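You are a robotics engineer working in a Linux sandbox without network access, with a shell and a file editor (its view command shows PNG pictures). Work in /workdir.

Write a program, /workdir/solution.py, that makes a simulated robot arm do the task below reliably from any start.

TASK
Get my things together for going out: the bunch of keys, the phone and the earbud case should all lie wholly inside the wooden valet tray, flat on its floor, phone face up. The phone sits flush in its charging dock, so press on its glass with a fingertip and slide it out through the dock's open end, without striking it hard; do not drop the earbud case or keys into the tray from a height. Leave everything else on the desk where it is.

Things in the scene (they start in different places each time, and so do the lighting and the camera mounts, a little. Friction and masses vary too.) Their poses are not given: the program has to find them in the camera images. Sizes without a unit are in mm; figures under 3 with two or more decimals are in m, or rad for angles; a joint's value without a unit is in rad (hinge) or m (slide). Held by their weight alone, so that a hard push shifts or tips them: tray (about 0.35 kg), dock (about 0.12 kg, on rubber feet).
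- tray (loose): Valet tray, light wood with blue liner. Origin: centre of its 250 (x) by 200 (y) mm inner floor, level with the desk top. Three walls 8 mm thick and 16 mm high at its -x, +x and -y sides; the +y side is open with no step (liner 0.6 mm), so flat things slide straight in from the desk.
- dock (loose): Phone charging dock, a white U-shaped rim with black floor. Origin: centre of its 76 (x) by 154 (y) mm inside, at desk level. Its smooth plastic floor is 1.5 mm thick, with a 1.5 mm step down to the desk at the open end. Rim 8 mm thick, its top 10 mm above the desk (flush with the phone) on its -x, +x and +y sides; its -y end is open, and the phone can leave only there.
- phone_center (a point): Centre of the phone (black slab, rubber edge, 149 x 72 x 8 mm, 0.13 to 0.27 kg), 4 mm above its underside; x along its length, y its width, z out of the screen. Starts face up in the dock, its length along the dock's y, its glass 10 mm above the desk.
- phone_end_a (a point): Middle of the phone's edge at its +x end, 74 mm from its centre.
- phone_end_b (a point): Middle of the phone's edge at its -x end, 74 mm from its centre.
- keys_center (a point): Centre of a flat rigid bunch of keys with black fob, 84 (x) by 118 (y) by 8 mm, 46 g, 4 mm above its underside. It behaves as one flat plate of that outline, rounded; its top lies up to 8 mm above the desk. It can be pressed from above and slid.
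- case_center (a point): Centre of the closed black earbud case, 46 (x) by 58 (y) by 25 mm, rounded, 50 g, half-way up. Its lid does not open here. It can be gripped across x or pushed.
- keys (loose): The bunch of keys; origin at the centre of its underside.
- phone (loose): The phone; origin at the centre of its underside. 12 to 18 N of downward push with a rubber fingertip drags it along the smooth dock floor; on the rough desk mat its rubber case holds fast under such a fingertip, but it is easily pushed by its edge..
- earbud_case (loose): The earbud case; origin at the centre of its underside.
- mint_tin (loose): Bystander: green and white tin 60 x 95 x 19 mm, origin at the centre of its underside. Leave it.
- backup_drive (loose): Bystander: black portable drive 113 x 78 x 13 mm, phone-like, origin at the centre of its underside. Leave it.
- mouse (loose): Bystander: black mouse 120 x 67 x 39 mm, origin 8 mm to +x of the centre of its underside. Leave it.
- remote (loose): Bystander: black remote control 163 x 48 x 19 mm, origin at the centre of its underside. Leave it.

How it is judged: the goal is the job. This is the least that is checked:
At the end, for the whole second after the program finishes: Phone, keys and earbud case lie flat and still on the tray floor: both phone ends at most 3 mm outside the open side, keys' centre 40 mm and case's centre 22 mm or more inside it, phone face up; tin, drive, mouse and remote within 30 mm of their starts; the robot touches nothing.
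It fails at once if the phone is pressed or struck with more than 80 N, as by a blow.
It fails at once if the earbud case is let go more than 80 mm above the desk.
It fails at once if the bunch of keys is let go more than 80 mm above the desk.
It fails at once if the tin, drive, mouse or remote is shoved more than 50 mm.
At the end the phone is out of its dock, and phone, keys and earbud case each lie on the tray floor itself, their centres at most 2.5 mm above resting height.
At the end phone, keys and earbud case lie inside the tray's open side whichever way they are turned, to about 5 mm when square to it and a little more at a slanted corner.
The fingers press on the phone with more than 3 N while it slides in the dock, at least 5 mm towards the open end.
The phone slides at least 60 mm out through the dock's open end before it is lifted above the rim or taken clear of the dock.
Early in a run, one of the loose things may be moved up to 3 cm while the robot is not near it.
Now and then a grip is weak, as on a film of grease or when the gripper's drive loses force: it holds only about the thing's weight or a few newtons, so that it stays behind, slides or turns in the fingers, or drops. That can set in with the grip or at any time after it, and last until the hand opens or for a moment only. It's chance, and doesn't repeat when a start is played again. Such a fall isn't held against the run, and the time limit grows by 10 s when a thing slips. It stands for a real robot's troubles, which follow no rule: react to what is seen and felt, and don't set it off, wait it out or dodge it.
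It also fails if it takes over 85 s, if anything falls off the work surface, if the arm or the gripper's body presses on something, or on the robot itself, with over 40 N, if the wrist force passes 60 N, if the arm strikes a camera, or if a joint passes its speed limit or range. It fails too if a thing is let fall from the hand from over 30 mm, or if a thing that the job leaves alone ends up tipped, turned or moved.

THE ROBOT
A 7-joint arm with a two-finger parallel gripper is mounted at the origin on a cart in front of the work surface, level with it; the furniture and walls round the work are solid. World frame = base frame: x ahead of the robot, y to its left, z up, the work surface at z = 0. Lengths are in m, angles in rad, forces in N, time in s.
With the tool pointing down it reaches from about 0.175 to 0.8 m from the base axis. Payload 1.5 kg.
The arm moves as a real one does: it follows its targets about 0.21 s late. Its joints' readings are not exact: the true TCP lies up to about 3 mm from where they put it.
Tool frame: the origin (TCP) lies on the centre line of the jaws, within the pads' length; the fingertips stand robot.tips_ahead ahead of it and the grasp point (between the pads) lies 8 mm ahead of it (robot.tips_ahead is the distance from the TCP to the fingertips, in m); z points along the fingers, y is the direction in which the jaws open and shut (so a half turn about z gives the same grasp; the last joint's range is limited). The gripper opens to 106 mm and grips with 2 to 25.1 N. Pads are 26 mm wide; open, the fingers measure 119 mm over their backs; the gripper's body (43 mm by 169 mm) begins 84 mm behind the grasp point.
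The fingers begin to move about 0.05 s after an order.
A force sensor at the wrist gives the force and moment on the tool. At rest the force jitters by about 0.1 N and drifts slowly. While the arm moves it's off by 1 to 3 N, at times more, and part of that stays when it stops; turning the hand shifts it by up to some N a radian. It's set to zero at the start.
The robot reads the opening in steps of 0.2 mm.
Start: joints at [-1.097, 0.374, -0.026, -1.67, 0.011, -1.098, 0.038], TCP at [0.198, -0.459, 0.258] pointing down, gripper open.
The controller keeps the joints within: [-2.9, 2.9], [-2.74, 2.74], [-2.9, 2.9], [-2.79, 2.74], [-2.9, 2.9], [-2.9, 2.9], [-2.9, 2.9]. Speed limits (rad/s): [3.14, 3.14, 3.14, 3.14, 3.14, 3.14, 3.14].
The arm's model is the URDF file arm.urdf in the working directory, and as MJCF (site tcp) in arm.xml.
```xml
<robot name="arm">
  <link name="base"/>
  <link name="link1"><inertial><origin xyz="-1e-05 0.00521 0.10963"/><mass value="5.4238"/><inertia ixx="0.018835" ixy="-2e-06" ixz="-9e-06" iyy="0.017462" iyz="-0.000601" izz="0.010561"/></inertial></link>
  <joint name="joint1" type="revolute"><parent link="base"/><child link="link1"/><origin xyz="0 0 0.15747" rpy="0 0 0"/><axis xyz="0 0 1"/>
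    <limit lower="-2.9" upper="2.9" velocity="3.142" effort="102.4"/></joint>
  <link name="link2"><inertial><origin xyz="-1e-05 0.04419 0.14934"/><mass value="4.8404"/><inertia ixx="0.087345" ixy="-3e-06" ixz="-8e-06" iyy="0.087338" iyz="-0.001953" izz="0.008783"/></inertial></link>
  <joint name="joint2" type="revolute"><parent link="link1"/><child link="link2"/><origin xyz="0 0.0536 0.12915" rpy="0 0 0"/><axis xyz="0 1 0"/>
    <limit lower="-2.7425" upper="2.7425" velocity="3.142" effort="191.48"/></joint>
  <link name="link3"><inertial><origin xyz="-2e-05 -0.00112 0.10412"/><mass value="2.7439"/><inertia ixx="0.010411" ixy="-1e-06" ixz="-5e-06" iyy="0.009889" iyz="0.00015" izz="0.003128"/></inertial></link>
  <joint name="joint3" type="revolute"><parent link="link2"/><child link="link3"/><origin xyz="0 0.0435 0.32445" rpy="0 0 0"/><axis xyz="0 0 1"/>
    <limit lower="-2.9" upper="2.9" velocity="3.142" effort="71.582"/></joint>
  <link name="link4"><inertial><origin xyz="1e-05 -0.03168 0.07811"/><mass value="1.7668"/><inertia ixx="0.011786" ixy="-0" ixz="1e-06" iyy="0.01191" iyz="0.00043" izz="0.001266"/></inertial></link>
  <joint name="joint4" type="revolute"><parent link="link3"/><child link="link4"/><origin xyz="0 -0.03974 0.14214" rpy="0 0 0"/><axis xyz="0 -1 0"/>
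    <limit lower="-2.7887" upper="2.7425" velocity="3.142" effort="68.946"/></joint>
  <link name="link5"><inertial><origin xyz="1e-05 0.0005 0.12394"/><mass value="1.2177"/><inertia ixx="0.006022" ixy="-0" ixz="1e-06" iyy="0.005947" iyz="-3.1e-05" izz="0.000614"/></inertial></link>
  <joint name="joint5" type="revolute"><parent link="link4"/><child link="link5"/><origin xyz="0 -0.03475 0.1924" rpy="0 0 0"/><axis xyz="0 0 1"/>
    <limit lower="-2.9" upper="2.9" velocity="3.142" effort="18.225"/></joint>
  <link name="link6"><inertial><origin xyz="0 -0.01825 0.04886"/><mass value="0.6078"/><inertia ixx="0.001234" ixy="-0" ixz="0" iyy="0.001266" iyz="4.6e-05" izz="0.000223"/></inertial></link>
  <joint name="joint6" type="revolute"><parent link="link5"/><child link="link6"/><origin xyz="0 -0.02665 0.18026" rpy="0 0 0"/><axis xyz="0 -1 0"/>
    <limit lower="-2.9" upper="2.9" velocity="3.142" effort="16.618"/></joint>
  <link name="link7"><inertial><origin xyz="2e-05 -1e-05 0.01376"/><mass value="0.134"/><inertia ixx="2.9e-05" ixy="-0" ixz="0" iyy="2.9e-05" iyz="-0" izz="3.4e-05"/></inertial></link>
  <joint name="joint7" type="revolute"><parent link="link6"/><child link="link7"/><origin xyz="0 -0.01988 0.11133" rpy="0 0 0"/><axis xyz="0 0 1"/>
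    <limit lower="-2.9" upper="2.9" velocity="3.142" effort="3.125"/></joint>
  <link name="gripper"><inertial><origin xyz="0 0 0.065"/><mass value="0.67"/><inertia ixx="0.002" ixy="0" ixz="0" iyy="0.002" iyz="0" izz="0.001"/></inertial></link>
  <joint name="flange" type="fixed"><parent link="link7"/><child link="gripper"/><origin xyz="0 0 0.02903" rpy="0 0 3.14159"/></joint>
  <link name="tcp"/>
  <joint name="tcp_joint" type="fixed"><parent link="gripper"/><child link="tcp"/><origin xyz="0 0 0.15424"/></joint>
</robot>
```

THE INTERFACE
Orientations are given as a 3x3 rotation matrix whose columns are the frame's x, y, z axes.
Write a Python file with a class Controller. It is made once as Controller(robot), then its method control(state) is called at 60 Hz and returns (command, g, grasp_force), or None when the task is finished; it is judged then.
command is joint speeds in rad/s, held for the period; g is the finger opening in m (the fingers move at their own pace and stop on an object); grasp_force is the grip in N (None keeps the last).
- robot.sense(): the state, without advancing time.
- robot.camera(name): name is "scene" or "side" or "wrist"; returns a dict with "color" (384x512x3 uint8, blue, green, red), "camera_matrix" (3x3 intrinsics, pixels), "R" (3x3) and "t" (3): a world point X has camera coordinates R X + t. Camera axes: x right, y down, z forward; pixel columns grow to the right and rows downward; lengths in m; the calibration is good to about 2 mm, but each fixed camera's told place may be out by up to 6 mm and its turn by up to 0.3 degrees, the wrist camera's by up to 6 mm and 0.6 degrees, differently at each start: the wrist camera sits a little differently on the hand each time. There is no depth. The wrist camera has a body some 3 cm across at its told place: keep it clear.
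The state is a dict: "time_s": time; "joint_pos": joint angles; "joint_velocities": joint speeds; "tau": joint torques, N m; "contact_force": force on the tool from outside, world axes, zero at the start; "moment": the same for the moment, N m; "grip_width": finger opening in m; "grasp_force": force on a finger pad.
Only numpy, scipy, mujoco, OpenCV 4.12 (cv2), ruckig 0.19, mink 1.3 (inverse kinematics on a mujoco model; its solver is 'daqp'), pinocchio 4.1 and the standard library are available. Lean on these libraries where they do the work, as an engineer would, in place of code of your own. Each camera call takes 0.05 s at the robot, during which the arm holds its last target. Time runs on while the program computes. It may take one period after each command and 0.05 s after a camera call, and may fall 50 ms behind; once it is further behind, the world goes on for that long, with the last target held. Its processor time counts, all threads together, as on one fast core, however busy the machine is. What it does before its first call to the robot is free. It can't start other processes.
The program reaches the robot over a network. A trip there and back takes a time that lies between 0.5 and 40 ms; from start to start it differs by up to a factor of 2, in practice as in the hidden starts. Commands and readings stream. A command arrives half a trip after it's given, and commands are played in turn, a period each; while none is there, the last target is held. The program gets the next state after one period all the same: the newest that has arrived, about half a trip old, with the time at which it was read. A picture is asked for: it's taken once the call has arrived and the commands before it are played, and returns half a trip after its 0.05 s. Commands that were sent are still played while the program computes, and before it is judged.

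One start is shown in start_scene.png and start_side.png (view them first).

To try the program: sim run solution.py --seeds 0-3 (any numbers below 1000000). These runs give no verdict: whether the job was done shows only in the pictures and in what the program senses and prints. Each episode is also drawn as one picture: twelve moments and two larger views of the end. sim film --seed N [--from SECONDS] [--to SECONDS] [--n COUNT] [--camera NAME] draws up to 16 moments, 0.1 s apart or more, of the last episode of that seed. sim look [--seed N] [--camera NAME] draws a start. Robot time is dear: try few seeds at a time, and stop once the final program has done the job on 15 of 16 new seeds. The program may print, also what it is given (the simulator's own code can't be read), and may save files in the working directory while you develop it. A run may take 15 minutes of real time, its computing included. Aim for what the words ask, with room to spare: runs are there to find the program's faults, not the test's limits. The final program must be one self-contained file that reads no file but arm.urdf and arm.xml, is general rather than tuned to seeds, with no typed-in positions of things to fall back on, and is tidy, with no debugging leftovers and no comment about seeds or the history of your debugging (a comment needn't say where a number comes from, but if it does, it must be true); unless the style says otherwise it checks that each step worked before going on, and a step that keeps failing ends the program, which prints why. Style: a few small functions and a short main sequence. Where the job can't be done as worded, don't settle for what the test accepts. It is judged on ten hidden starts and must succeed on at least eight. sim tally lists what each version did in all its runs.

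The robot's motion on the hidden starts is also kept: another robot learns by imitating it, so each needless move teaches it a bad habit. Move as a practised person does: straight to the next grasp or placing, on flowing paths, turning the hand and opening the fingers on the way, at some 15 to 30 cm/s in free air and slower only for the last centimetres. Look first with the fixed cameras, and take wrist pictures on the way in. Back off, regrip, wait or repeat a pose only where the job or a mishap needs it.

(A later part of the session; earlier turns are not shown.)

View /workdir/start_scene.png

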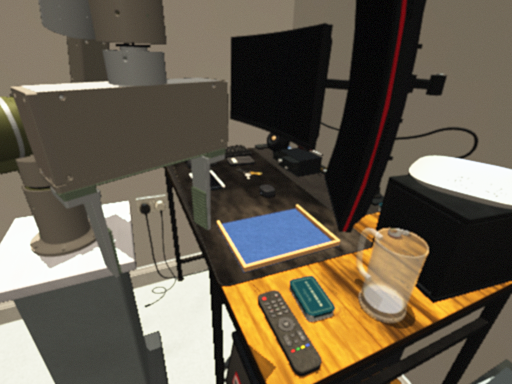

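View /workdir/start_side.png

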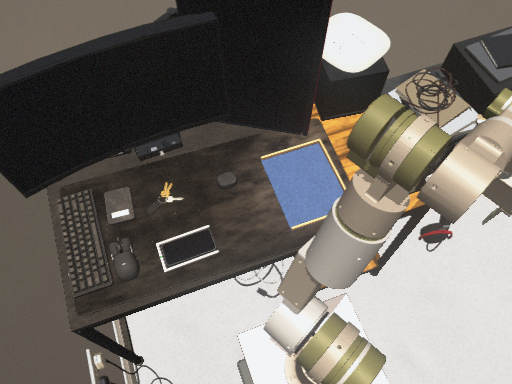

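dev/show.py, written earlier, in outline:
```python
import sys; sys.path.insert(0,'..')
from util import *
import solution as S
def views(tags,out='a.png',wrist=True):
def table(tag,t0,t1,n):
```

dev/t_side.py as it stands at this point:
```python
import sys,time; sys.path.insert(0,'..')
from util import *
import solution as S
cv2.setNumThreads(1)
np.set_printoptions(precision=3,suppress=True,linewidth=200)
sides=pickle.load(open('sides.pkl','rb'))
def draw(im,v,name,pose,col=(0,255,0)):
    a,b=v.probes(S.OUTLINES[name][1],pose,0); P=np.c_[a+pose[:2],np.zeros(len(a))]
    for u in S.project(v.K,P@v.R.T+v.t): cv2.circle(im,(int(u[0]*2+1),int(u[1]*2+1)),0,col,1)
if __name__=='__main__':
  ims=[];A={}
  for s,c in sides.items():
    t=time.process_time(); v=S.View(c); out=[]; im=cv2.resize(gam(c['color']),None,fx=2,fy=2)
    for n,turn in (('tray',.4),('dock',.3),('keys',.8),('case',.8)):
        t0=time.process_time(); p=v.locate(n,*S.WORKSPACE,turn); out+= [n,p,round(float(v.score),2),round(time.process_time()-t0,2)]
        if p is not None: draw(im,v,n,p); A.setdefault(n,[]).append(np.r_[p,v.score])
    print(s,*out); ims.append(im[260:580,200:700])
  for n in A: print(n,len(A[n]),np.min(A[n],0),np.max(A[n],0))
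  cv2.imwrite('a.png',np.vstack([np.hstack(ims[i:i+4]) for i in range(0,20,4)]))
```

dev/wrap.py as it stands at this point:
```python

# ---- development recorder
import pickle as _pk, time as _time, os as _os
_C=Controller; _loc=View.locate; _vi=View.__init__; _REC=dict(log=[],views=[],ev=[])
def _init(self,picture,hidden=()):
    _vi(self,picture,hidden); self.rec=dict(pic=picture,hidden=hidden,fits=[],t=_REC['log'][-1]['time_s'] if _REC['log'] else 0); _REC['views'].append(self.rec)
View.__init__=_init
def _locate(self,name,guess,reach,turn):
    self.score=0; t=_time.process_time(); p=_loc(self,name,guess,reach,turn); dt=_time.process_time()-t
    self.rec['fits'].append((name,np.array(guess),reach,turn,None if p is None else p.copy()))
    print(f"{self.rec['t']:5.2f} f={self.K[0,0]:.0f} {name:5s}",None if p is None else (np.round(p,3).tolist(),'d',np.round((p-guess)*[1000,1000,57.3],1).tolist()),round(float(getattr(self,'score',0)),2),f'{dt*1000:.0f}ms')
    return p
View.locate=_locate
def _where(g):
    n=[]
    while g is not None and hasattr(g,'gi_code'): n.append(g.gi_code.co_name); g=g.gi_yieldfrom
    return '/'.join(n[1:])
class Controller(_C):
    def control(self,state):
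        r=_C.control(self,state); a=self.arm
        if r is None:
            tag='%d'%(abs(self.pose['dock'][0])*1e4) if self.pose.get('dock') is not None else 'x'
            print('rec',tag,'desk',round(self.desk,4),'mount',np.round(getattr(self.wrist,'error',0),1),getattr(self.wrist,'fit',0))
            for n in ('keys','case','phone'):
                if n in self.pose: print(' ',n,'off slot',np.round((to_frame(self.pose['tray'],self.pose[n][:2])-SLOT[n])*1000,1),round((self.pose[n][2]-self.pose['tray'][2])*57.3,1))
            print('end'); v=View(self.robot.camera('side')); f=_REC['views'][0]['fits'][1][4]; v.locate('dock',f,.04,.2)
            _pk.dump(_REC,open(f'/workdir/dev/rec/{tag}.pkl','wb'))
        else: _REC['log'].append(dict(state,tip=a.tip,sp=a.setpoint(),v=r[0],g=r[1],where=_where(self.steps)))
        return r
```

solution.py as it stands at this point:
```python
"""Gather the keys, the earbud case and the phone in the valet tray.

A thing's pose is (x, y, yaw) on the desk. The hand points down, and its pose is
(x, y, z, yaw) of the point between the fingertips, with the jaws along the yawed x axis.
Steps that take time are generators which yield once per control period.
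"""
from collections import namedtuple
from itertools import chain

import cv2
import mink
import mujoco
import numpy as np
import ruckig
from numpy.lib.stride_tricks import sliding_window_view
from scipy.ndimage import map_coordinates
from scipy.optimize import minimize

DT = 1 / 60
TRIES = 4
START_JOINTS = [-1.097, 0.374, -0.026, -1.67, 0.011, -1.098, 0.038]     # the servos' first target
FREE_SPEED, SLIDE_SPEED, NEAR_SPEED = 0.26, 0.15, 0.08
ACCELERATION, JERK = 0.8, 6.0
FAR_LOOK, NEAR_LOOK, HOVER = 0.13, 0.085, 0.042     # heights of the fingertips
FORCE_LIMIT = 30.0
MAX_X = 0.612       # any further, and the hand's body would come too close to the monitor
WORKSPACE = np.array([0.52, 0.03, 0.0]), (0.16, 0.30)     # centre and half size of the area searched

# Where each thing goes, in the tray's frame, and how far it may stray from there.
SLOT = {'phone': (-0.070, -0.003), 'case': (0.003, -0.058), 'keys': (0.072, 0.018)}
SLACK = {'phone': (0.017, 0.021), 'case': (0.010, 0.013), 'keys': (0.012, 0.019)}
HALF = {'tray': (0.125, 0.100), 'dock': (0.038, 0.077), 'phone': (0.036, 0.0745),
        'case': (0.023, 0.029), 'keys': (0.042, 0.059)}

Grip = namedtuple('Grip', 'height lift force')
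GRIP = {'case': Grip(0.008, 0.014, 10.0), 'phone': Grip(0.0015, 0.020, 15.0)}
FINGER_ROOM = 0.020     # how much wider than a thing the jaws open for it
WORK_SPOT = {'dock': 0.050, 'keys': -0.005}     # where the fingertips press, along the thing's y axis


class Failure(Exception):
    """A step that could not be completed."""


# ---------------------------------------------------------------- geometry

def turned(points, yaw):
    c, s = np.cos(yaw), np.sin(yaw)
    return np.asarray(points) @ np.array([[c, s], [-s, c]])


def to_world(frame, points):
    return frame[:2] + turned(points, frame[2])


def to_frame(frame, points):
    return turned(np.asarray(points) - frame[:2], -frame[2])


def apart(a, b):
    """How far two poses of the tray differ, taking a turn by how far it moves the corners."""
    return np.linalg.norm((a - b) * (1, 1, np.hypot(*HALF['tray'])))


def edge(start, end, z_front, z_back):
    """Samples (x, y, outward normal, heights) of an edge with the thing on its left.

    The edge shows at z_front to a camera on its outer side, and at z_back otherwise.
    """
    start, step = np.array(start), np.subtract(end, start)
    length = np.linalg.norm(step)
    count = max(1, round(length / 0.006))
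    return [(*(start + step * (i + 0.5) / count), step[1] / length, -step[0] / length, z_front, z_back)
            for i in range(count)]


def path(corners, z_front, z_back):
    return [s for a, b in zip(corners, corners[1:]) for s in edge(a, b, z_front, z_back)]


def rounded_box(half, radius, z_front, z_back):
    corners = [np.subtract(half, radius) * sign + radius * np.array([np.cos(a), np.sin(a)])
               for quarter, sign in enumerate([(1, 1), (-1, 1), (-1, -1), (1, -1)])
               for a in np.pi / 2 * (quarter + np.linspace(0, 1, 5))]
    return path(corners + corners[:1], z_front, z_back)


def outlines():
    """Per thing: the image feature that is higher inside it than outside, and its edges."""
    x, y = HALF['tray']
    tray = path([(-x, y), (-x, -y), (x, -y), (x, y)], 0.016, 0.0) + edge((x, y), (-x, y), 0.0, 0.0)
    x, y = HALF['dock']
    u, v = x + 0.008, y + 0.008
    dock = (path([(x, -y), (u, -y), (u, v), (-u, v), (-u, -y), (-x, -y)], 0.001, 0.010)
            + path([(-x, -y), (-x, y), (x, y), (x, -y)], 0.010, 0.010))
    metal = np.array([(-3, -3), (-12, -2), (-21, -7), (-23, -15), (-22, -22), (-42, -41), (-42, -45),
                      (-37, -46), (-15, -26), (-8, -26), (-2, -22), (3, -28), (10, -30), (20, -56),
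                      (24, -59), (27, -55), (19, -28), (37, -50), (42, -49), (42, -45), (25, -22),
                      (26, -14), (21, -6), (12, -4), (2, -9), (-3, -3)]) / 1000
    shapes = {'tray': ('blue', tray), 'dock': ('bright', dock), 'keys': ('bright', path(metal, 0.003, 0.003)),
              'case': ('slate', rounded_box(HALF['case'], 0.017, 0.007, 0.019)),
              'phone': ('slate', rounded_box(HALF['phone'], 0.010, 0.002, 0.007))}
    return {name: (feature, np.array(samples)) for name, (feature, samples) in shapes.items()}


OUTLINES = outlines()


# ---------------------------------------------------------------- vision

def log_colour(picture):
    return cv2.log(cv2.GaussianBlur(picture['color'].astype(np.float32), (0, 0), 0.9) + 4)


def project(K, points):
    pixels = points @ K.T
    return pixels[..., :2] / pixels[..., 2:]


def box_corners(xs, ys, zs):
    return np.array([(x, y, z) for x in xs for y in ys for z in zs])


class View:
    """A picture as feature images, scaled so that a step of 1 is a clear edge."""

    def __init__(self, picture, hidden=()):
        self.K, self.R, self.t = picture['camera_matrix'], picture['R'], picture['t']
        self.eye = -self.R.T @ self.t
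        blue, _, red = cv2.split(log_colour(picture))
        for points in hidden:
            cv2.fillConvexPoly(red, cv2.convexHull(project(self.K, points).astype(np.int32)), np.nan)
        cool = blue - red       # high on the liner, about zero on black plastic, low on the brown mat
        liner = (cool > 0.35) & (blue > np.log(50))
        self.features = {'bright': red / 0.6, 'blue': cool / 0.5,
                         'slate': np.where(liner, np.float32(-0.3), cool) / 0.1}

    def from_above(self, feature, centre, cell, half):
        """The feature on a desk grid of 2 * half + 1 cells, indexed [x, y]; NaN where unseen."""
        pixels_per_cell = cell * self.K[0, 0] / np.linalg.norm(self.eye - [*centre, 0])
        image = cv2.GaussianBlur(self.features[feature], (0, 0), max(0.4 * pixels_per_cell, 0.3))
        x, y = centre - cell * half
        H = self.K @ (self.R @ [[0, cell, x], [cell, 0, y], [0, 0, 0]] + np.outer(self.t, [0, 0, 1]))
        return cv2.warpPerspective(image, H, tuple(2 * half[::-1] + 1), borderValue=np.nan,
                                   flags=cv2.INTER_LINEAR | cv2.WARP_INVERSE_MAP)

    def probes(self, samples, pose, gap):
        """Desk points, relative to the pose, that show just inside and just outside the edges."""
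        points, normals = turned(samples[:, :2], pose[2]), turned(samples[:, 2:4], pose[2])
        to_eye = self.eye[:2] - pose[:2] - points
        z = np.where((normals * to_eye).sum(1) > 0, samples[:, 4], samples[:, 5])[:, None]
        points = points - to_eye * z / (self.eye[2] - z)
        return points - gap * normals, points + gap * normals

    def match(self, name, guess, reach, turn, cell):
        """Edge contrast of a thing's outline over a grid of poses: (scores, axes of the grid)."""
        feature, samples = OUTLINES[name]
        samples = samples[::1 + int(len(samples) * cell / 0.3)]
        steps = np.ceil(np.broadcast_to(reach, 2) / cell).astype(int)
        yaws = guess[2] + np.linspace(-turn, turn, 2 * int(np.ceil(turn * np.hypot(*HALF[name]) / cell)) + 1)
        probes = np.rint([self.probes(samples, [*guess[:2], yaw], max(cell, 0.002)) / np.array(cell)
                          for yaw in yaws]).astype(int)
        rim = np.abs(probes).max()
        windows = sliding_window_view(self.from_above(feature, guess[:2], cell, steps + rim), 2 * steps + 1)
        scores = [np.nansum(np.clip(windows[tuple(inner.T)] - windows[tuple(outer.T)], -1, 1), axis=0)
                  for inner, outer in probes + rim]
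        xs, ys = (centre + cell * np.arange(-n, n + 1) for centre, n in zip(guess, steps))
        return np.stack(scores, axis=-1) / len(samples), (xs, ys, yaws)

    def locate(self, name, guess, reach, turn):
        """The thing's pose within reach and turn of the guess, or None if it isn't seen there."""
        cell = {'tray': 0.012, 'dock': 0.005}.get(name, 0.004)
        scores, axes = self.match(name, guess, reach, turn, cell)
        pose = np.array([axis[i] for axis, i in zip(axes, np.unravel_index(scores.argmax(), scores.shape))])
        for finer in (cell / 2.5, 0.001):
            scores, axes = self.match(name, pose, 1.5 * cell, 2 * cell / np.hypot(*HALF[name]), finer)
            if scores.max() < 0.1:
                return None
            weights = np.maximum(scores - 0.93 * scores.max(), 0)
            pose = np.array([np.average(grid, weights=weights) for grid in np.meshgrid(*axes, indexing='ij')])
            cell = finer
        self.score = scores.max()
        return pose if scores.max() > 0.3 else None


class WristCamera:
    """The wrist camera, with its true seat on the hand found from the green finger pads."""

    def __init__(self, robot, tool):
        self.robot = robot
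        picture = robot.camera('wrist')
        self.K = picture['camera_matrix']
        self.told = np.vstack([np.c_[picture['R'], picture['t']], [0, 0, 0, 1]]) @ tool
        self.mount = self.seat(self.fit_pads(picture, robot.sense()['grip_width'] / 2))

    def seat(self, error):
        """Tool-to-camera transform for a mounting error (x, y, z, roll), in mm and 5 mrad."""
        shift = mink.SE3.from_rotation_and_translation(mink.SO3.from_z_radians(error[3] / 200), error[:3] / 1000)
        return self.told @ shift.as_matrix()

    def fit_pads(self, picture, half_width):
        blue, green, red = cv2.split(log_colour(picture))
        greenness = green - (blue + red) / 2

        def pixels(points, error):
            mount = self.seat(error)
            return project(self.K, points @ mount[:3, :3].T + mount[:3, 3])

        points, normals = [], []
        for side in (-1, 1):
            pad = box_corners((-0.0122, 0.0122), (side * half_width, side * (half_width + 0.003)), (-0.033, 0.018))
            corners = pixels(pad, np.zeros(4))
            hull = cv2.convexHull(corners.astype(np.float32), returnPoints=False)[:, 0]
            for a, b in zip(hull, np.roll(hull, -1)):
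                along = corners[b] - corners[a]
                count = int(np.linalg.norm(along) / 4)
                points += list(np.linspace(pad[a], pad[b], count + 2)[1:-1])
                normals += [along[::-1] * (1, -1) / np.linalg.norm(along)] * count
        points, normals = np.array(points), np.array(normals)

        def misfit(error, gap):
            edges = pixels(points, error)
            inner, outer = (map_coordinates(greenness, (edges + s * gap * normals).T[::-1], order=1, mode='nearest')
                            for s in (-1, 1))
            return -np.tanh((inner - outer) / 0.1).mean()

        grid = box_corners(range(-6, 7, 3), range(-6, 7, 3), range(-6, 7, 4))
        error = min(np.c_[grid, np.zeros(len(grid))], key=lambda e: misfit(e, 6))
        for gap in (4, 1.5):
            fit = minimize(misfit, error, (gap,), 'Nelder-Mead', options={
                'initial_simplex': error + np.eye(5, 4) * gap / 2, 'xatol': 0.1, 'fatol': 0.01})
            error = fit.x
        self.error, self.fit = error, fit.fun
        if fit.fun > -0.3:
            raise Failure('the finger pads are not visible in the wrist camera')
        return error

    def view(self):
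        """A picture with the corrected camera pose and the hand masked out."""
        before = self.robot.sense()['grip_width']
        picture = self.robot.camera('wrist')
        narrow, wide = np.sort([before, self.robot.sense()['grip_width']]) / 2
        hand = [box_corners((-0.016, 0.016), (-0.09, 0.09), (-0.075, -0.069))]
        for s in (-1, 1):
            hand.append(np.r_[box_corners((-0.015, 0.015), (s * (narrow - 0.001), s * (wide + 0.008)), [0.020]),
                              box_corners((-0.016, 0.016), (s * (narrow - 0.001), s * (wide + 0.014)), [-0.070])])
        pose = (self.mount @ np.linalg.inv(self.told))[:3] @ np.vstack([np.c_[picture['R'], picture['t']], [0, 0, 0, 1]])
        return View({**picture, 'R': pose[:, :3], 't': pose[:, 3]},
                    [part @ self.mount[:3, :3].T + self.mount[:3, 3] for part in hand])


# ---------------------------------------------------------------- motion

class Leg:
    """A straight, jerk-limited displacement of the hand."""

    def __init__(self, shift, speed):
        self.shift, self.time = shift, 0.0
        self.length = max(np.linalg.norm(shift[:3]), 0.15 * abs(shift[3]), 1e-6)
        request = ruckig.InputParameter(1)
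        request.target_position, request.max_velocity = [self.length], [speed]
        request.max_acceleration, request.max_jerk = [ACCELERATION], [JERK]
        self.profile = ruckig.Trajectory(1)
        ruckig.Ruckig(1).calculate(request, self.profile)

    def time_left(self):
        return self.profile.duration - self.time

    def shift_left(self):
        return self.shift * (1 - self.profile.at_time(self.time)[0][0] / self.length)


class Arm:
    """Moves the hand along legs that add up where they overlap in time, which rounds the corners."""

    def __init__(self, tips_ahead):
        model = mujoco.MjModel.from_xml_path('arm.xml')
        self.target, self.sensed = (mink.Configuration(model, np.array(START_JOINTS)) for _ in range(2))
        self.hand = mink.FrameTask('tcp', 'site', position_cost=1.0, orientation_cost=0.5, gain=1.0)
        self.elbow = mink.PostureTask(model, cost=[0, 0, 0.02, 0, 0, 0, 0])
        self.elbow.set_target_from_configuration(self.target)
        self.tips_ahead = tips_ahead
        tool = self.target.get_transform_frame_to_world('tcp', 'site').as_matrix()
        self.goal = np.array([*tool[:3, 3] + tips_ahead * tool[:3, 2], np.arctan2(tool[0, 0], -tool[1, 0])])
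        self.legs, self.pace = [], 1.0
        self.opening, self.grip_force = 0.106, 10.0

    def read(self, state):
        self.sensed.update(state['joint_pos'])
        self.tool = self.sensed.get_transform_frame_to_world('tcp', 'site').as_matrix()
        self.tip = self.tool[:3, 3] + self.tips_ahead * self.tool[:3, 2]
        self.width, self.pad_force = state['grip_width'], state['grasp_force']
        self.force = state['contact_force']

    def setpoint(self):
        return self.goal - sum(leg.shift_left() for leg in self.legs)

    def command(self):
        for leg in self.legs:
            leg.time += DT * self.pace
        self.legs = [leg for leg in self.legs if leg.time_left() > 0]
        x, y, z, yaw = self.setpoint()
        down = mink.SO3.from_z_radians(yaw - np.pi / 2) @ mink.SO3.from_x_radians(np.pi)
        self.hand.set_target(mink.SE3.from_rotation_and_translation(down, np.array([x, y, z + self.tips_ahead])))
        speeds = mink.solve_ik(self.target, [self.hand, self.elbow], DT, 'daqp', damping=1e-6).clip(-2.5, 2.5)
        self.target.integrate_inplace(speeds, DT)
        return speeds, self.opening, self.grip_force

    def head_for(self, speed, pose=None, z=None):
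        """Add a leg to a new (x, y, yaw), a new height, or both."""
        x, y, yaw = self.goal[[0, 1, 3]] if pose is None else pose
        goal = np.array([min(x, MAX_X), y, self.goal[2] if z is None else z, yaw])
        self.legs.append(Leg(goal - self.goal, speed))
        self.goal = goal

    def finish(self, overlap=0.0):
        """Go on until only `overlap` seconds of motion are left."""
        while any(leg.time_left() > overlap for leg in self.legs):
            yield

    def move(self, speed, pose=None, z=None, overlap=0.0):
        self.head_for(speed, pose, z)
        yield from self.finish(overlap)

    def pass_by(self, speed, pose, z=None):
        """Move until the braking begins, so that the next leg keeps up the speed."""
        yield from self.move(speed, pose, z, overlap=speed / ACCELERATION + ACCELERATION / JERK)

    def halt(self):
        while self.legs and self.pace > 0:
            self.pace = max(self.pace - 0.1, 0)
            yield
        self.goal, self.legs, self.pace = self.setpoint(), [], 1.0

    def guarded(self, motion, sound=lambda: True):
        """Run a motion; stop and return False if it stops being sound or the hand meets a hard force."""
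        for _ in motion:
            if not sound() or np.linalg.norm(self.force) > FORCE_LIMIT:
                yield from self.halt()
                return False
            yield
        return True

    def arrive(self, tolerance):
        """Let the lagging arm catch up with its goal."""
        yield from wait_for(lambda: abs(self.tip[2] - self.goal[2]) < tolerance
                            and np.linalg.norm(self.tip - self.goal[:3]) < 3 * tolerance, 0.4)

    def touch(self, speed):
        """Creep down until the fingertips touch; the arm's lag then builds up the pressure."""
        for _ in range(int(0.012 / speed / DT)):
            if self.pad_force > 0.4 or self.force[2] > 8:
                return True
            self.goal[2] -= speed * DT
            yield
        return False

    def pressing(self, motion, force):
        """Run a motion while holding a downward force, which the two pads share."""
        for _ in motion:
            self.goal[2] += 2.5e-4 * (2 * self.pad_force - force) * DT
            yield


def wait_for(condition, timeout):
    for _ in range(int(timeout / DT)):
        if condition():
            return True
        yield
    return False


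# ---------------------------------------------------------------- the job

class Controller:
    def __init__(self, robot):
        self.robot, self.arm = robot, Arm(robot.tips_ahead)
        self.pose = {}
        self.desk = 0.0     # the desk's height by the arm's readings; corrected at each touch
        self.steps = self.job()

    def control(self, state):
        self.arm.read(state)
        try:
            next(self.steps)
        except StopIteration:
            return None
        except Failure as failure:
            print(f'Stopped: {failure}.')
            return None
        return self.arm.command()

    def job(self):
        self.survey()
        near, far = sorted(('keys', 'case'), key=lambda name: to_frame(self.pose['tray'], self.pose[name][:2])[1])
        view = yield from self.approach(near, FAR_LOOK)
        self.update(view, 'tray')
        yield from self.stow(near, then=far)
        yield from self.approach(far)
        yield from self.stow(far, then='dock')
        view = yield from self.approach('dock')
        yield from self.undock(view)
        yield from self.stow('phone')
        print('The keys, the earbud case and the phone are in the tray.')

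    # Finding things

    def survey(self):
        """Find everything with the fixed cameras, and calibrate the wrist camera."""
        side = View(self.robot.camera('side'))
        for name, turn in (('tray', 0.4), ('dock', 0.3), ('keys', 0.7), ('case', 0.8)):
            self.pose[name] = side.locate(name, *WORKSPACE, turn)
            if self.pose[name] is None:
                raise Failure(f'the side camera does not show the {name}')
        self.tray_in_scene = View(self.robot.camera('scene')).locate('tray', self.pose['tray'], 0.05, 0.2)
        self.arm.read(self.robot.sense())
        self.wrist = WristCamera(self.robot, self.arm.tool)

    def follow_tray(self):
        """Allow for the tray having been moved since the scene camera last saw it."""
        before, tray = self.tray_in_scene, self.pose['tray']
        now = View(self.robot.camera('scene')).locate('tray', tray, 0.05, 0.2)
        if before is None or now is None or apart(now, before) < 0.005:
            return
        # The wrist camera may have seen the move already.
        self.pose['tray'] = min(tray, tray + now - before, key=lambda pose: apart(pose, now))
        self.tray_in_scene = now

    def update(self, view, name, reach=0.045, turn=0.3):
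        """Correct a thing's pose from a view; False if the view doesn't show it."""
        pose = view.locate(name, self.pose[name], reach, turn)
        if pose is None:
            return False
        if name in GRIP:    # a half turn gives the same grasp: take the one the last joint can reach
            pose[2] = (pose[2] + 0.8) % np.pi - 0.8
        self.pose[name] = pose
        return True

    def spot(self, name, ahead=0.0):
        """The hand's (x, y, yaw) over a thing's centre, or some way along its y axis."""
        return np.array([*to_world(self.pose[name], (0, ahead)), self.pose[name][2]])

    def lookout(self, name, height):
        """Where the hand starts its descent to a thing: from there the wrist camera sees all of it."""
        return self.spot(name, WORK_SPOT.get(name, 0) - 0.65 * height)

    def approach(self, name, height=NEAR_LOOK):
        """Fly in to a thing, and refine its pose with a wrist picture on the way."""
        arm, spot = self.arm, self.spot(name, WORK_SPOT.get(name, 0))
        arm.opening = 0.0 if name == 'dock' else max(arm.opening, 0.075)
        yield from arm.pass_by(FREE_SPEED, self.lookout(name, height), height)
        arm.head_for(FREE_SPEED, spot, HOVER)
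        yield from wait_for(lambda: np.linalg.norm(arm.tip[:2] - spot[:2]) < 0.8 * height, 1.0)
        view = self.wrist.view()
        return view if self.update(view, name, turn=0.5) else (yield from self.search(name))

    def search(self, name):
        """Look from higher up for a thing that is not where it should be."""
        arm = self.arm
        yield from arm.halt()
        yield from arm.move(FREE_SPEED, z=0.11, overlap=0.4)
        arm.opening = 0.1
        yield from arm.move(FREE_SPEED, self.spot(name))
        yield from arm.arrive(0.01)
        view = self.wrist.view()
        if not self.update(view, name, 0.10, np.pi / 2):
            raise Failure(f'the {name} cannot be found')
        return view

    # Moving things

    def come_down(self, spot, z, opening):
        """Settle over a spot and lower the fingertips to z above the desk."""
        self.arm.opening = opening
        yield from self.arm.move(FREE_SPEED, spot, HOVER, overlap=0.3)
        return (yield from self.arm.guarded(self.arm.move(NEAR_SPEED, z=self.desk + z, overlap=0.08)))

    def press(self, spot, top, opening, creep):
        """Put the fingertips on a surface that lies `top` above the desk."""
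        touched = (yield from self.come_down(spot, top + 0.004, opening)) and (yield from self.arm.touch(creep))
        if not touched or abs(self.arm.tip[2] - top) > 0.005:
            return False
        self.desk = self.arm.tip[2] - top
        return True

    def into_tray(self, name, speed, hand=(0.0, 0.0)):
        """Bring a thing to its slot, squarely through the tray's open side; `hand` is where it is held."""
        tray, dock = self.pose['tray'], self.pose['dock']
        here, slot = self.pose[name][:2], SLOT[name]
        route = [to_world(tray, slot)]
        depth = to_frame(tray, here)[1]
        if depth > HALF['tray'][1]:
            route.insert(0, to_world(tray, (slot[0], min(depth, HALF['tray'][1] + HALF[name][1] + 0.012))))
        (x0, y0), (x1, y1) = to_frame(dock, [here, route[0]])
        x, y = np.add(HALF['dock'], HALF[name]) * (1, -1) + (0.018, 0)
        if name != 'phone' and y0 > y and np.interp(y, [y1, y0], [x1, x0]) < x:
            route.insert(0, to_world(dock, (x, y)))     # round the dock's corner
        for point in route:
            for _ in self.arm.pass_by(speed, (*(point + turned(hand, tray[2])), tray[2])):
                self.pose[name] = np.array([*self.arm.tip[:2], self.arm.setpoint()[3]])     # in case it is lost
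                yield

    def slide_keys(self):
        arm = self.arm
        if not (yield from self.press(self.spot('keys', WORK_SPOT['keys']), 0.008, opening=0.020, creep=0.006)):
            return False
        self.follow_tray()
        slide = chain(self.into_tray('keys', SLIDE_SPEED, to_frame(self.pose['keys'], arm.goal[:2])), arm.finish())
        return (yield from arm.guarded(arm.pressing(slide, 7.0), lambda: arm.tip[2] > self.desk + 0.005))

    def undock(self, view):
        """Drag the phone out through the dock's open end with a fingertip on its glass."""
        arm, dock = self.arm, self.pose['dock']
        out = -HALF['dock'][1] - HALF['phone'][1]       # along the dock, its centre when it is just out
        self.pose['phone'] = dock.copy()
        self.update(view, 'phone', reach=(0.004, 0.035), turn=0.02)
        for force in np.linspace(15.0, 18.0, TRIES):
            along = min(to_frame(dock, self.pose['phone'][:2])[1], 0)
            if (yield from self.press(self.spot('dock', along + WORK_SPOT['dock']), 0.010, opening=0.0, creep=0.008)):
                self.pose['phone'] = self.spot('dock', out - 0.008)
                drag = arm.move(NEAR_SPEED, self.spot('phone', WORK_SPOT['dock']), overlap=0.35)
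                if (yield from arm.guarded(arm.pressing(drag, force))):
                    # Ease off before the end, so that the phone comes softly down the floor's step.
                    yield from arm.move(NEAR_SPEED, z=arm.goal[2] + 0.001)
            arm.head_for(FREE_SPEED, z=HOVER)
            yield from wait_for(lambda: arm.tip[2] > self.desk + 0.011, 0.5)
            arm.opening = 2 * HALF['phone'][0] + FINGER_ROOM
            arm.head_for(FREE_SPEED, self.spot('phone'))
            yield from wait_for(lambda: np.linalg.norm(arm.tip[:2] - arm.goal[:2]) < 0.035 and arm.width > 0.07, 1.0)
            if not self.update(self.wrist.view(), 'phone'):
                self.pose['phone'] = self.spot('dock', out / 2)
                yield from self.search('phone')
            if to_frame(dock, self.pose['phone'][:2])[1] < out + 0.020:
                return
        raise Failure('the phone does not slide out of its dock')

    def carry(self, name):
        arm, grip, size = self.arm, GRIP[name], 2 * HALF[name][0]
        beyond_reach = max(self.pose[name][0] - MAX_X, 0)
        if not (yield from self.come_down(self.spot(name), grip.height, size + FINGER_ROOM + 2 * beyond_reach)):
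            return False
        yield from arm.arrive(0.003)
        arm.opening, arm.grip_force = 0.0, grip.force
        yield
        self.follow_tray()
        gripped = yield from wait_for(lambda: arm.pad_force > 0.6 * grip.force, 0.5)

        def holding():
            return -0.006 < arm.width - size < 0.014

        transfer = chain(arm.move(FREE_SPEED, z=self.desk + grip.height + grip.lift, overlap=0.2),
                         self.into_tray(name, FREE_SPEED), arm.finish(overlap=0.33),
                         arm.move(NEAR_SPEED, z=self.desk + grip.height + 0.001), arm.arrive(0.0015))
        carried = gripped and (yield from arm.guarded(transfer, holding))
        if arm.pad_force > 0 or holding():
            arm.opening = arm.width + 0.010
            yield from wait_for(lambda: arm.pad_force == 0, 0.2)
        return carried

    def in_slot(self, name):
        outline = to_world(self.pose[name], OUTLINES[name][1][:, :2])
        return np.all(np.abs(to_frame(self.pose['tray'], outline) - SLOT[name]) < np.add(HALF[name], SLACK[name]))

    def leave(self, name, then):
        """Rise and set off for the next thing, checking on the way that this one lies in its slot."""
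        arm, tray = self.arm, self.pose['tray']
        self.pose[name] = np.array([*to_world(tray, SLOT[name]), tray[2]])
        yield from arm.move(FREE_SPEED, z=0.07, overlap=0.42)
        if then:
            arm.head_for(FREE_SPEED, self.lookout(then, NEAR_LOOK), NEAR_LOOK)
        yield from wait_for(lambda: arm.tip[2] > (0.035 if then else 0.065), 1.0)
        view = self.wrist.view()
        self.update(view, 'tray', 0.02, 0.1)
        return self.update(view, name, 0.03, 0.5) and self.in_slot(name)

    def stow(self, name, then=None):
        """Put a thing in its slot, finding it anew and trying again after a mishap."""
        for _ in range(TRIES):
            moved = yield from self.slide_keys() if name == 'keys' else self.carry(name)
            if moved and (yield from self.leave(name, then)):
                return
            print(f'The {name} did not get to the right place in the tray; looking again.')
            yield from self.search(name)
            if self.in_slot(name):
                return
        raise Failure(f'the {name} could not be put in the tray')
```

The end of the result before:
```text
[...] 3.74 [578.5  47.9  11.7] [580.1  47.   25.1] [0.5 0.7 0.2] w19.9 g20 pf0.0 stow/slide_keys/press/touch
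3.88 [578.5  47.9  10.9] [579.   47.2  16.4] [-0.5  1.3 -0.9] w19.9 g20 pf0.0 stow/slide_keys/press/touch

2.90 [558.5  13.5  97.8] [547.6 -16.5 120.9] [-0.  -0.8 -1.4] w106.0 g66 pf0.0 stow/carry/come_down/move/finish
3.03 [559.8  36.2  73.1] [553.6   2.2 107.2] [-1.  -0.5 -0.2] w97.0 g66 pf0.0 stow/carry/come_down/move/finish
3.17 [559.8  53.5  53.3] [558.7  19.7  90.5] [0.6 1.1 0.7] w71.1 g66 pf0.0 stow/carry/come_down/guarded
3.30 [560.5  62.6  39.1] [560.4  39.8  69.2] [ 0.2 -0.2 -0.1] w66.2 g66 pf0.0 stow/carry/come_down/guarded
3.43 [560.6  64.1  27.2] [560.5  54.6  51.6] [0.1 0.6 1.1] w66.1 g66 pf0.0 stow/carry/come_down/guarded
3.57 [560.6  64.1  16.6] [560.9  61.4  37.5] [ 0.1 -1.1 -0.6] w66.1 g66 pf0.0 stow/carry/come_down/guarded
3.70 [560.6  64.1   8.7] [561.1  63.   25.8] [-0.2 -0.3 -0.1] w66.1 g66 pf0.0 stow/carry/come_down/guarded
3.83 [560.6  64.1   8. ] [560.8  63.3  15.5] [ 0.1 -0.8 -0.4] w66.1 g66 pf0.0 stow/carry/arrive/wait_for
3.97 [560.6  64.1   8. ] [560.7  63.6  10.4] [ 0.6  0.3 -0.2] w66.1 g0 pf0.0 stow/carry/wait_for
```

```bash
cd /workdir; python - <<'E'
s=open('solution.py').read()
def rep(a,b):
    global s
    assert s.count(a)==1,(s.count(a),a); s=s.replace(a,b)
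i=s.index("    def match("); j=s.index("class WristCamera")
s=s[:i]+'''    def match(self, name, guess, reach, turn, cell):
        """Over a grid of poses: the outline's edge contrast and its share in sight; and the grid's axes."""
        feature, samples = OUTLINES[name]
        samples = samples[::1 + int(len(samples) * cell / 0.3)]
        steps = np.ceil(np.broadcast_to(reach, 2) / cell).astype(int)
        yaws = guess[2] + np.linspace(-turn, turn, 2 * int(np.ceil(turn * np.hypot(*HALF[name]) / cell)) + 1)
        probes = np.array([self.probes(samples, [*guess[:2], yaw], max(cell, 0.002)) for yaw in yaws])
        probes = np.rint(probes / cell).astype(int)
        rim = np.abs(probes).max()
        windows = sliding_window_view(self.from_above(feature, guess[:2], cell, steps + rim), 2 * steps + 1)
        contrast, in_sight = [], []
        for inner, outer in probes + rim:
            step = np.clip(windows[tuple(inner.T)] - windows[tuple(outer.T)], -1, 1)
            seen = np.isfinite(step)
            contrast.append(np.where(seen, step, 0).mean(axis=0))
            in_sight.append(seen.mean(axis=0, dtype=np.float32))
        xs, ys = (centre + cell * np.arange(-n, n + 1) for centre, n in zip(guess, steps))
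        return np.dstack(contrast), np.dstack(in_sight), (xs, ys, yaws)

    def locate(self, name, guess, reach, turn):
        """The thing's pose within reach and turn of the guess, or None if it isn't seen there."""
        cell = {'tray': 0.012, 'dock': 0.005}.get(name, 0.004)
        contrast, _, axes = self.match(name, guess, reach, turn, cell)
        pose = np.array([axis[i] for axis, i in zip(axes, np.unravel_index(contrast.argmax(), contrast.shape))])
        for finer in (cell / 2.5, 0.001):
            contrast, in_sight, axes = self.match(name, pose, 1.5 * cell, 2 * cell / np.hypot(*HALF[name]), finer)
            self.score = contrast.max()
            if contrast.max() < 0.3:
                return None
            fit = contrast / np.maximum(in_sight, 0.25)
            weights = np.maximum(fit - 0.93 * fit.max(), 0)
            pose = np.array([np.average(grid, weights=weights) for grid in np.meshgrid(*axes, indexing='ij')])
            cell = finer
        return pose


'''+s[j:]
rep("'blue': cool / 0.5","'blue': cool / 0.7")
rep("(-0.075, -0.069))]","(-0.075, -0.072))]")
rep("- 0.65 * height)","- 0.55 * height)")
rep("< 0.8 * height, 1.0)","< 0.67 * height, 1.0)")
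rep("""        yield
        self.follow_tray()
        gripped = yield from wait_for(lambda: arm.pad_force > 0.6 * grip.force, 0.5)
""","""        gripped = yield from wait_for(lambda: arm.pad_force > 0.6 * grip.force, 0.6)
        self.follow_tray()
""")
rep("""        if arm.pad_force > 0 or holding():
            arm.opening = arm.width + 0.010
            yield from wait_for(lambda: arm.pad_force == 0, 0.2)""","""        if arm.pad_force > 0.2 or holding():
            arm.opening = arm.width + 0.010
            yield from wait_for(lambda: arm.pad_force < 0.2, 0.2)""")
rep("self.update(view, 'tray', 0.02, 0.1)","self.update(view, 'tray', turn=0.1)")
open('solution.py','w').write(s)
E
cd dev; cat > replay.py <<'E'
from show import *
import time
cv2.setNumThreads(1)
for tag in sys.argv[1:]:
    R=pickle.load(open(f'rec/{tag}.pkl','rb')); print(tag)
    for r in R['views']:
        v=S.View(r['pic'],r['hidden'])
        for n,g,reach,turn,p in r['fits']:
            t=time.process_time(); q=v.locate(n,g,.045 if n=='tray' and np.isscalar(reach) else reach,turn)
            if n in('tray','dock','case') : print(f"  {r['t']:5.1f} {v.K[0,0]:.0f} {n:5s}",None if q is None else q*[1000,1000,57.3],None if p is None or q is None else (q-p)*[1000,1000,57.3],round(float(v.score),2),int((time.process_time()-t)*1000))
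E
python replay.py 4145 4346 4442 4502
```

```text
4145
    0.0 443 tray  [ 472.4 -198.5    0.5] [ 0.  0. -0.] 0.39 26
    0.0 443 dock  [415.4 228.9  -3.1] [0. 0. 0.] 0.91 40
    0.0 443 case  [573.4 224.3  -8.1] [0. 0. 0.] 0.59 46
    0.0 278 tray  [ 468.1 -194.5    1.1] [-0.1  0.  -0.1] 0.64 21
    2.8 345 tray  [ 465.5 -195.1    0.2] [-0.1 -0.2 -0.1] 0.43 26
    4.5 278 tray  [ 448.2 -194.1    1. ] [-0.1 -0.1 -0. ] 0.66 21
    7.1 345 tray  None None 0.15 13
    8.7 345 case  [573.4 227.  -11.5] [0. 0. 0.] 0.79 13
    9.7 278 tray  [ 448.2 -194.1    1. ] [-0.1 -0.1 -0. ] 0.66 22
   13.4 345 tray  None None 0.3 27
   13.4 345 case  [ 450.6 -252.4   -0.4] [0. 0. 0.] 0.91 13
   15.5 345 dock  [414.6 229.7  -3.7] [0.  0.3 0.1] 0.71 19
   20.7 278 tray  [ 448.2 -193.8    1. ] [-0.1 -0.2  0. ] 0.64 22
   24.0 345 tray  [ 446.8 -197.     0.2] [-0.4  0.5  0.1] 0.33 26
   24.0 443 dock  [415.6 228.9  -3.1] [0. 0. 0.] 0.89 13
4346
    0.0 443 tray  [ 500.1 -182.9   -4.8] [-0.  0. -0.] 0.47 25
    0.0 443 dock  [430.6 228.2  -3. ] [0. 0. 0.] 0.83 41
    0.0 443 case  [597.7 241.8   6.6] [0. 0. 0.] 0.57 46
    0.0 278 tray  [ 501.3 -180.4   -4.7] [-0.5  0.1 -0. ] 0.56 21
    2.8 345 tray  [ 501.2 -185.2   -5.2] [ 0. -0.  0.] 0.42 26
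    4.5 278 tray  [ 492.5 -164.2   -4.8] [-0.4  0.1 -0.1] 0.55 21
    6.9 345 tray  None None 0.24 13
    8.4 345 case  [604.2 239.6   1.5] [-0.   0.4 -0.2] 0.7 14
    9.5 278 tray  [ 492.5 -164.3   -4.8] [-0.4  0.  -0.1] 0.55 22
   13.1 345 tray  [ 491.4 -169.7   -5.3] [-0.9  0.1 -0. ] 0.4 27
   13.1 345 case  [ 494.1 -226.3   -1.2] [-0.3  0.2  0.6] 0.95 13
   15.1 345 dock  [434.8 228.   -3.6] [ 0.2  4.4 -0.1] 0.65 19
   20.5 278 tray  [ 492.5 -163.9   -4.8] [-0.5  0.  -0. ] 0.54 21
   23.6 345 tray  [ 491.8 -171.    -5.3] [ 0.1  0.1 -0.1] 0.33 27
   23.6 443 dock  [431.3 226.9  -2.6] [0. 0. 0.] 0.83 14
4442
    0.0 443 tray  [ 495.4 -171.6    2.5] [ 0. -0. -0.] 0.5 18
    0.0 443 dock  [443.2 231.1  -0.2] [0. 0. 0.] 0.87 43
    0.0 443 case  [572.7 246.   18.8] [0. 0. 0.] 0.67 42
    0.0 278 tray  [ 496.9 -170.7    2.5] [-0.4 -0.  -0. ] 0.55 22
    2.8 345 tray  [ 491.  -173.1    2. ] [ 0.1 -0.  -0. ] 0.41 28
    4.6 278 tray  [ 496.9 -170.7    2.5] [-0.5 -0.  -0.1] 0.55 21
    6.9 345 tray  None None 0.14 11
    8.5 345 case  [575.  242.5  14.6] [-0.3  0.7 -0.2] 0.64 13
    9.5 278 tray  [ 496.9 -170.7    2.5] [-0.5 -0.  -0. ] 0.55 24
   13.2 345 tray  [ 496.  -227.2   -2.8] [  4.7 -52.9  -4.6] 0.4 28
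   13.2 345 case  [ 496.9 -228.5    6. ] [-0.1  0.   0. ] 0.92 17
   15.2 345 dock  [444.3 229.7  -0.9] [0.  5.8 0.1] 0.63 22
   20.6 278 tray  [ 496.9 -170.5    2.5] [-0.5 -0.  -0.1] 0.54 23
   23.8 345 tray  [ 491.7 -175.7    1.9] [-0.1  0.1  0. ] 0.33 27
   23.8 443 dock  [444.  230.    0.1] [0. 0. 0.] 0.86 14
4502
    0.0 443 tray  [ 492.  -188.7   -1.8] [ 0.  -0.1 -0. ] 0.45 27
    0.0 443 dock  [454.4 244.8  -1.7] [0. 0. 0.] 0.86 43
    0.0 443 case  [563.8  67.   -5.5] [0. 0. 0.] 0.69 50
    0.0 278 tray  [ 490.7 -184.8   -1.3] [-0.5 -0.1 -0. ] 0.58 24
    2.8 345 case  [560.6  64.1  -1. ] [0. 0. 0.] 0.9 12
    2.8 345 tray  [ 484.4 -191.9   -2. ] [ 0.  -0.   0.1] 0.43 27
    4.0 278 tray  [ 473.  -194.4   -1.3] [-0.4 -0.2  0. ] 0.6 23
    7.1 345 tray  None None 0.23 20
    7.1 345 case  [ 468.1 -259.7   -3.1] [-0.   0.   0.1] 1.0 14
   10.4 278 tray  [ 473.  -194.1   -1.3] [-0.5 -0.2 -0. ] 0.59 23
   14.0 345 tray  None None 0.14 15
   16.0 345 dock  [450.3 239.3  -2.2] [ 0.1  0.2 -0. ] 0.74 22
   21.2 278 tray  [ 473.  -194.    -1.3] [-0.4 -0.2 -0. ] 0.59 23
   24.6 345 tray  [ 466.9 -201.7   -2.1] [ 0.1  0.  -0. ] 0.49 27
   24.6 443 dock  [454.5 244.8  -1.7] [0. 0. 0.] 0.85 15
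```

```bash
cd /workdir; python - <<'E'
s=open('solution.py').read()
def rep(a,b):
    global s
    assert s.count(a)==1,(s.count(a),a); s=s.replace(a,b)
rep("'blue': cool / 0.7","'blue': np.maximum(cool, 0) / 0.4")
rep("{'tray': 0.012,","{'tray': 0.010,")
rep("for finer in (cell / 2.5, 0.001):","for finer, needed in ((cell / 2.5, 0.15), (0.001, 0.3)):")
rep("if contrast.max() < 0.3:","if contrast.max() < needed:")
open('solution.py','w').write(s)
E
cd dev; python replay.py 4145 4346 4442 4502 | grep -v -e dock -e case; python t_side.py | tail -4
cat > t_fp.py <<'E'
from show import *
sides=pickle.load(open('sides.pkl','rb')); out={}
for s,c in sides.items():
    v=S.View(c)
    for n,turn,cell in (('case',.8,.004),('keys',.7,.004),('dock',.3,.005),('tray',.4,.01)):
        sc,_,(xs,ys,_)=v.match(n,*S.WORKSPACE,turn,cell); m=sc.max(2); i,j=np.unravel_index(m.argmax(),m.shape); b=m[i,j]
        m[np.hypot(*np.meshgrid(xs-xs[i],ys-ys[j],indexing='ij'))<.04]=0; i,j=np.unravel_index(m.argmax(),m.shape)
        out.setdefault(n,[]).append((b-m[i,j],b,m[i,j],xs[i],ys[j],s))
np.set_printoptions(precision=2)
for n in out: print(n); print(np.array(sorted(out[n])[:5]))
E
python t_fp.py
```

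```text
4145
    0.0 443 tray  [ 470.7 -198.5    0.7] [-1.7  0.1  0.2] 0.53 16
    0.0 278 tray  [ 467.4 -193.7    1.3] [-0.7  0.8  0.2] 0.75 12
    2.8 345 tray  [ 465.5 -195.5    0.3] [-0.1 -0.6  0. ] 0.43 20
    4.5 278 tray  [ 447.4 -193.3    1.3] [-0.9  0.8  0.3] 0.76 14
    7.1 345 tray  None None 0.24 14
    9.7 278 tray  [ 447.4 -193.3    1.3] [-0.9  0.8  0.3] 0.75 16
   13.4 345 tray  [ 447.9 -195.9    0.4] None 0.42 19
   20.7 278 tray  [ 447.4 -193.3    1.3] [-0.9  0.4  0.3] 0.72 13
   24.0 345 tray  [ 447.2 -196.8    0.3] [0.1 0.7 0.2] 0.33 20
4346
    0.0 443 tray  [ 499.5 -182.5   -4.8] [-0.5  0.4  0. ] 0.52 22
    0.0 278 tray  [ 501.3 -179.1   -4.6] [-0.4  1.4  0.1] 0.73 18
    2.8 345 tray  [ 501.  -185.5   -5.3] [-0.2 -0.4 -0.1] 0.48 15
    4.5 278 tray  [ 492.5 -162.9   -4.6] [-0.5  1.4  0.2] 0.72 13
    6.9 345 tray  [ 494.1 -170.    -5.1] [-1.7 -0.3  0.5] 0.37 17
    9.5 278 tray  [ 492.4 -162.8   -4.6] [-0.4  1.5  0.2] 0.73 19
   13.1 345 tray  [ 492.8 -169.6   -5.2] [0.6 0.2 0. ] 0.42 24
   20.5 278 tray  [ 492.5 -162.9   -4.5] [-0.5  1.1  0.2] 0.69 19
   23.6 345 tray  [ 492.4 -170.7   -5.4] [ 0.7  0.4 -0.1] 0.33 23
4442
    0.0 443 tray  [ 494.7 -171.3    2.5] [-0.7  0.3  0. ] 0.63 23
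    0.0 278 tray  [ 496.7 -169.9    2.7] [-0.6  0.8  0.1] 0.74 19
    2.8 345 tray  [ 490.8 -173.5    2. ] [-0.  -0.4 -0. ] 0.44 23
    4.6 278 tray  [ 496.7 -169.9    2.7] [-0.7  0.8  0.2] 0.75 19
    6.9 345 tray  None None 0.14 12
    9.5 278 tray  [ 496.6 -169.9    2.7] [-0.7  0.8  0.2] 0.75 20
   13.2 345 tray  [ 492.3 -173.9    1.9] [1.  0.4 0.1] 0.4 22
   20.6 278 tray  [ 496.6 -169.7    2.7] [-0.7  0.8  0.1] 0.72 18
   23.8 345 tray  [ 492.3 -175.3    1.8] [ 0.4  0.5 -0. ] 0.33 22
4502
    0.0 443 tray  [ 490.9 -188.4   -1.8] [-1.1  0.3  0. ] 0.69 20
    0.0 278 tray  [ 490.7 -183.4   -1.1] [-0.5  1.3  0.2] 0.8 22
    2.8 345 tray  [ 484.5 -192.2   -2. ] [ 0.1 -0.3  0.1] 0.44 26
    4.0 278 tray  [ 473.  -193.    -1.1] [-0.4  1.2  0.2] 0.81 23
    7.1 345 tray  [ 467.7 -201.8   -1.9] [1.2 0.2 0.1] 0.42 27
   10.4 278 tray  [ 473.  -192.8   -1.1] [-0.5  1.   0.2] 0.77 22
   14.0 345 tray  [ 469.2 -201.8   -2.1] [-1.1 -0.3  0.3] 0.38 28
   21.2 278 tray  [ 472.9 -192.8   -1.1] [-0.5  1.   0.2] 0.77 21
   24.6 345 tray  [ 467.2 -201.9   -2.1] [ 0.4 -0.1 -0.1] 0.5 26
tray 60 [ 0.463 -0.208 -0.1    0.416] [ 0.503 -0.168  0.093  0.735]
dock 60 [ 0.409  0.206 -0.073  0.777] [0.45  0.256 0.076 0.937]
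keys 60 [ 0.559  0.014 -0.491  0.573] [0.602 0.238 0.512 0.756]
case 60 [ 0.558  0.012 -0.455  0.457] [0.603 0.241 0.608 0.784]
case
[[ 0.08  0.71  0.63  0.4   0.18 17.  ]
 [ 0.12  0.74  0.62  0.42  0.2  45.  ]
 [ 0.13  0.68  0.55  0.56 -0.08  8.  ]
 [ 0.14  0.72  0.58  0.61 -0.13 10.  ]
 [ 0.16  0.71  0.55  0.56 -0.09 34.  ]]
keys
[[ 0.15  0.75  0.6   0.4   0.31 43.  ]
 [ 0.17  0.76  0.59  0.38  0.32 17.  ]
 [ 0.17  0.8   0.63  0.38  0.32  3.  ]
 [ 0.18  0.76  0.58  0.41  0.33 26.  ]
 [ 0.18  0.77  0.59  0.39  0.32  0.  ]]
dock
[[ 0.28  0.87  0.59  0.41  0.26 59.  ]
 [ 0.29  0.92  0.64  0.42  0.26 20.  ]
 [ 0.3   0.83  0.53  0.44  0.19  5.  ]
 [ 0.3   0.81  0.51  0.45  0.28 18.  ]
 [ 0.3   0.8   0.5   0.43  0.29 22.  ]]
tray
[[ 0.27  0.64  0.38  0.53 -0.21 25.  ]
 [ 0.27  0.71  0.44  0.55 -0.2  17.  ]
 [ 0.28  0.7   0.42  0.52 -0.19 30.  ]
 [ 0.28  0.71  0.44  0.52 -0.18  0.  ]
 [ 0.28  0.72  0.44  0.53 -0.2  31.  ]]
```

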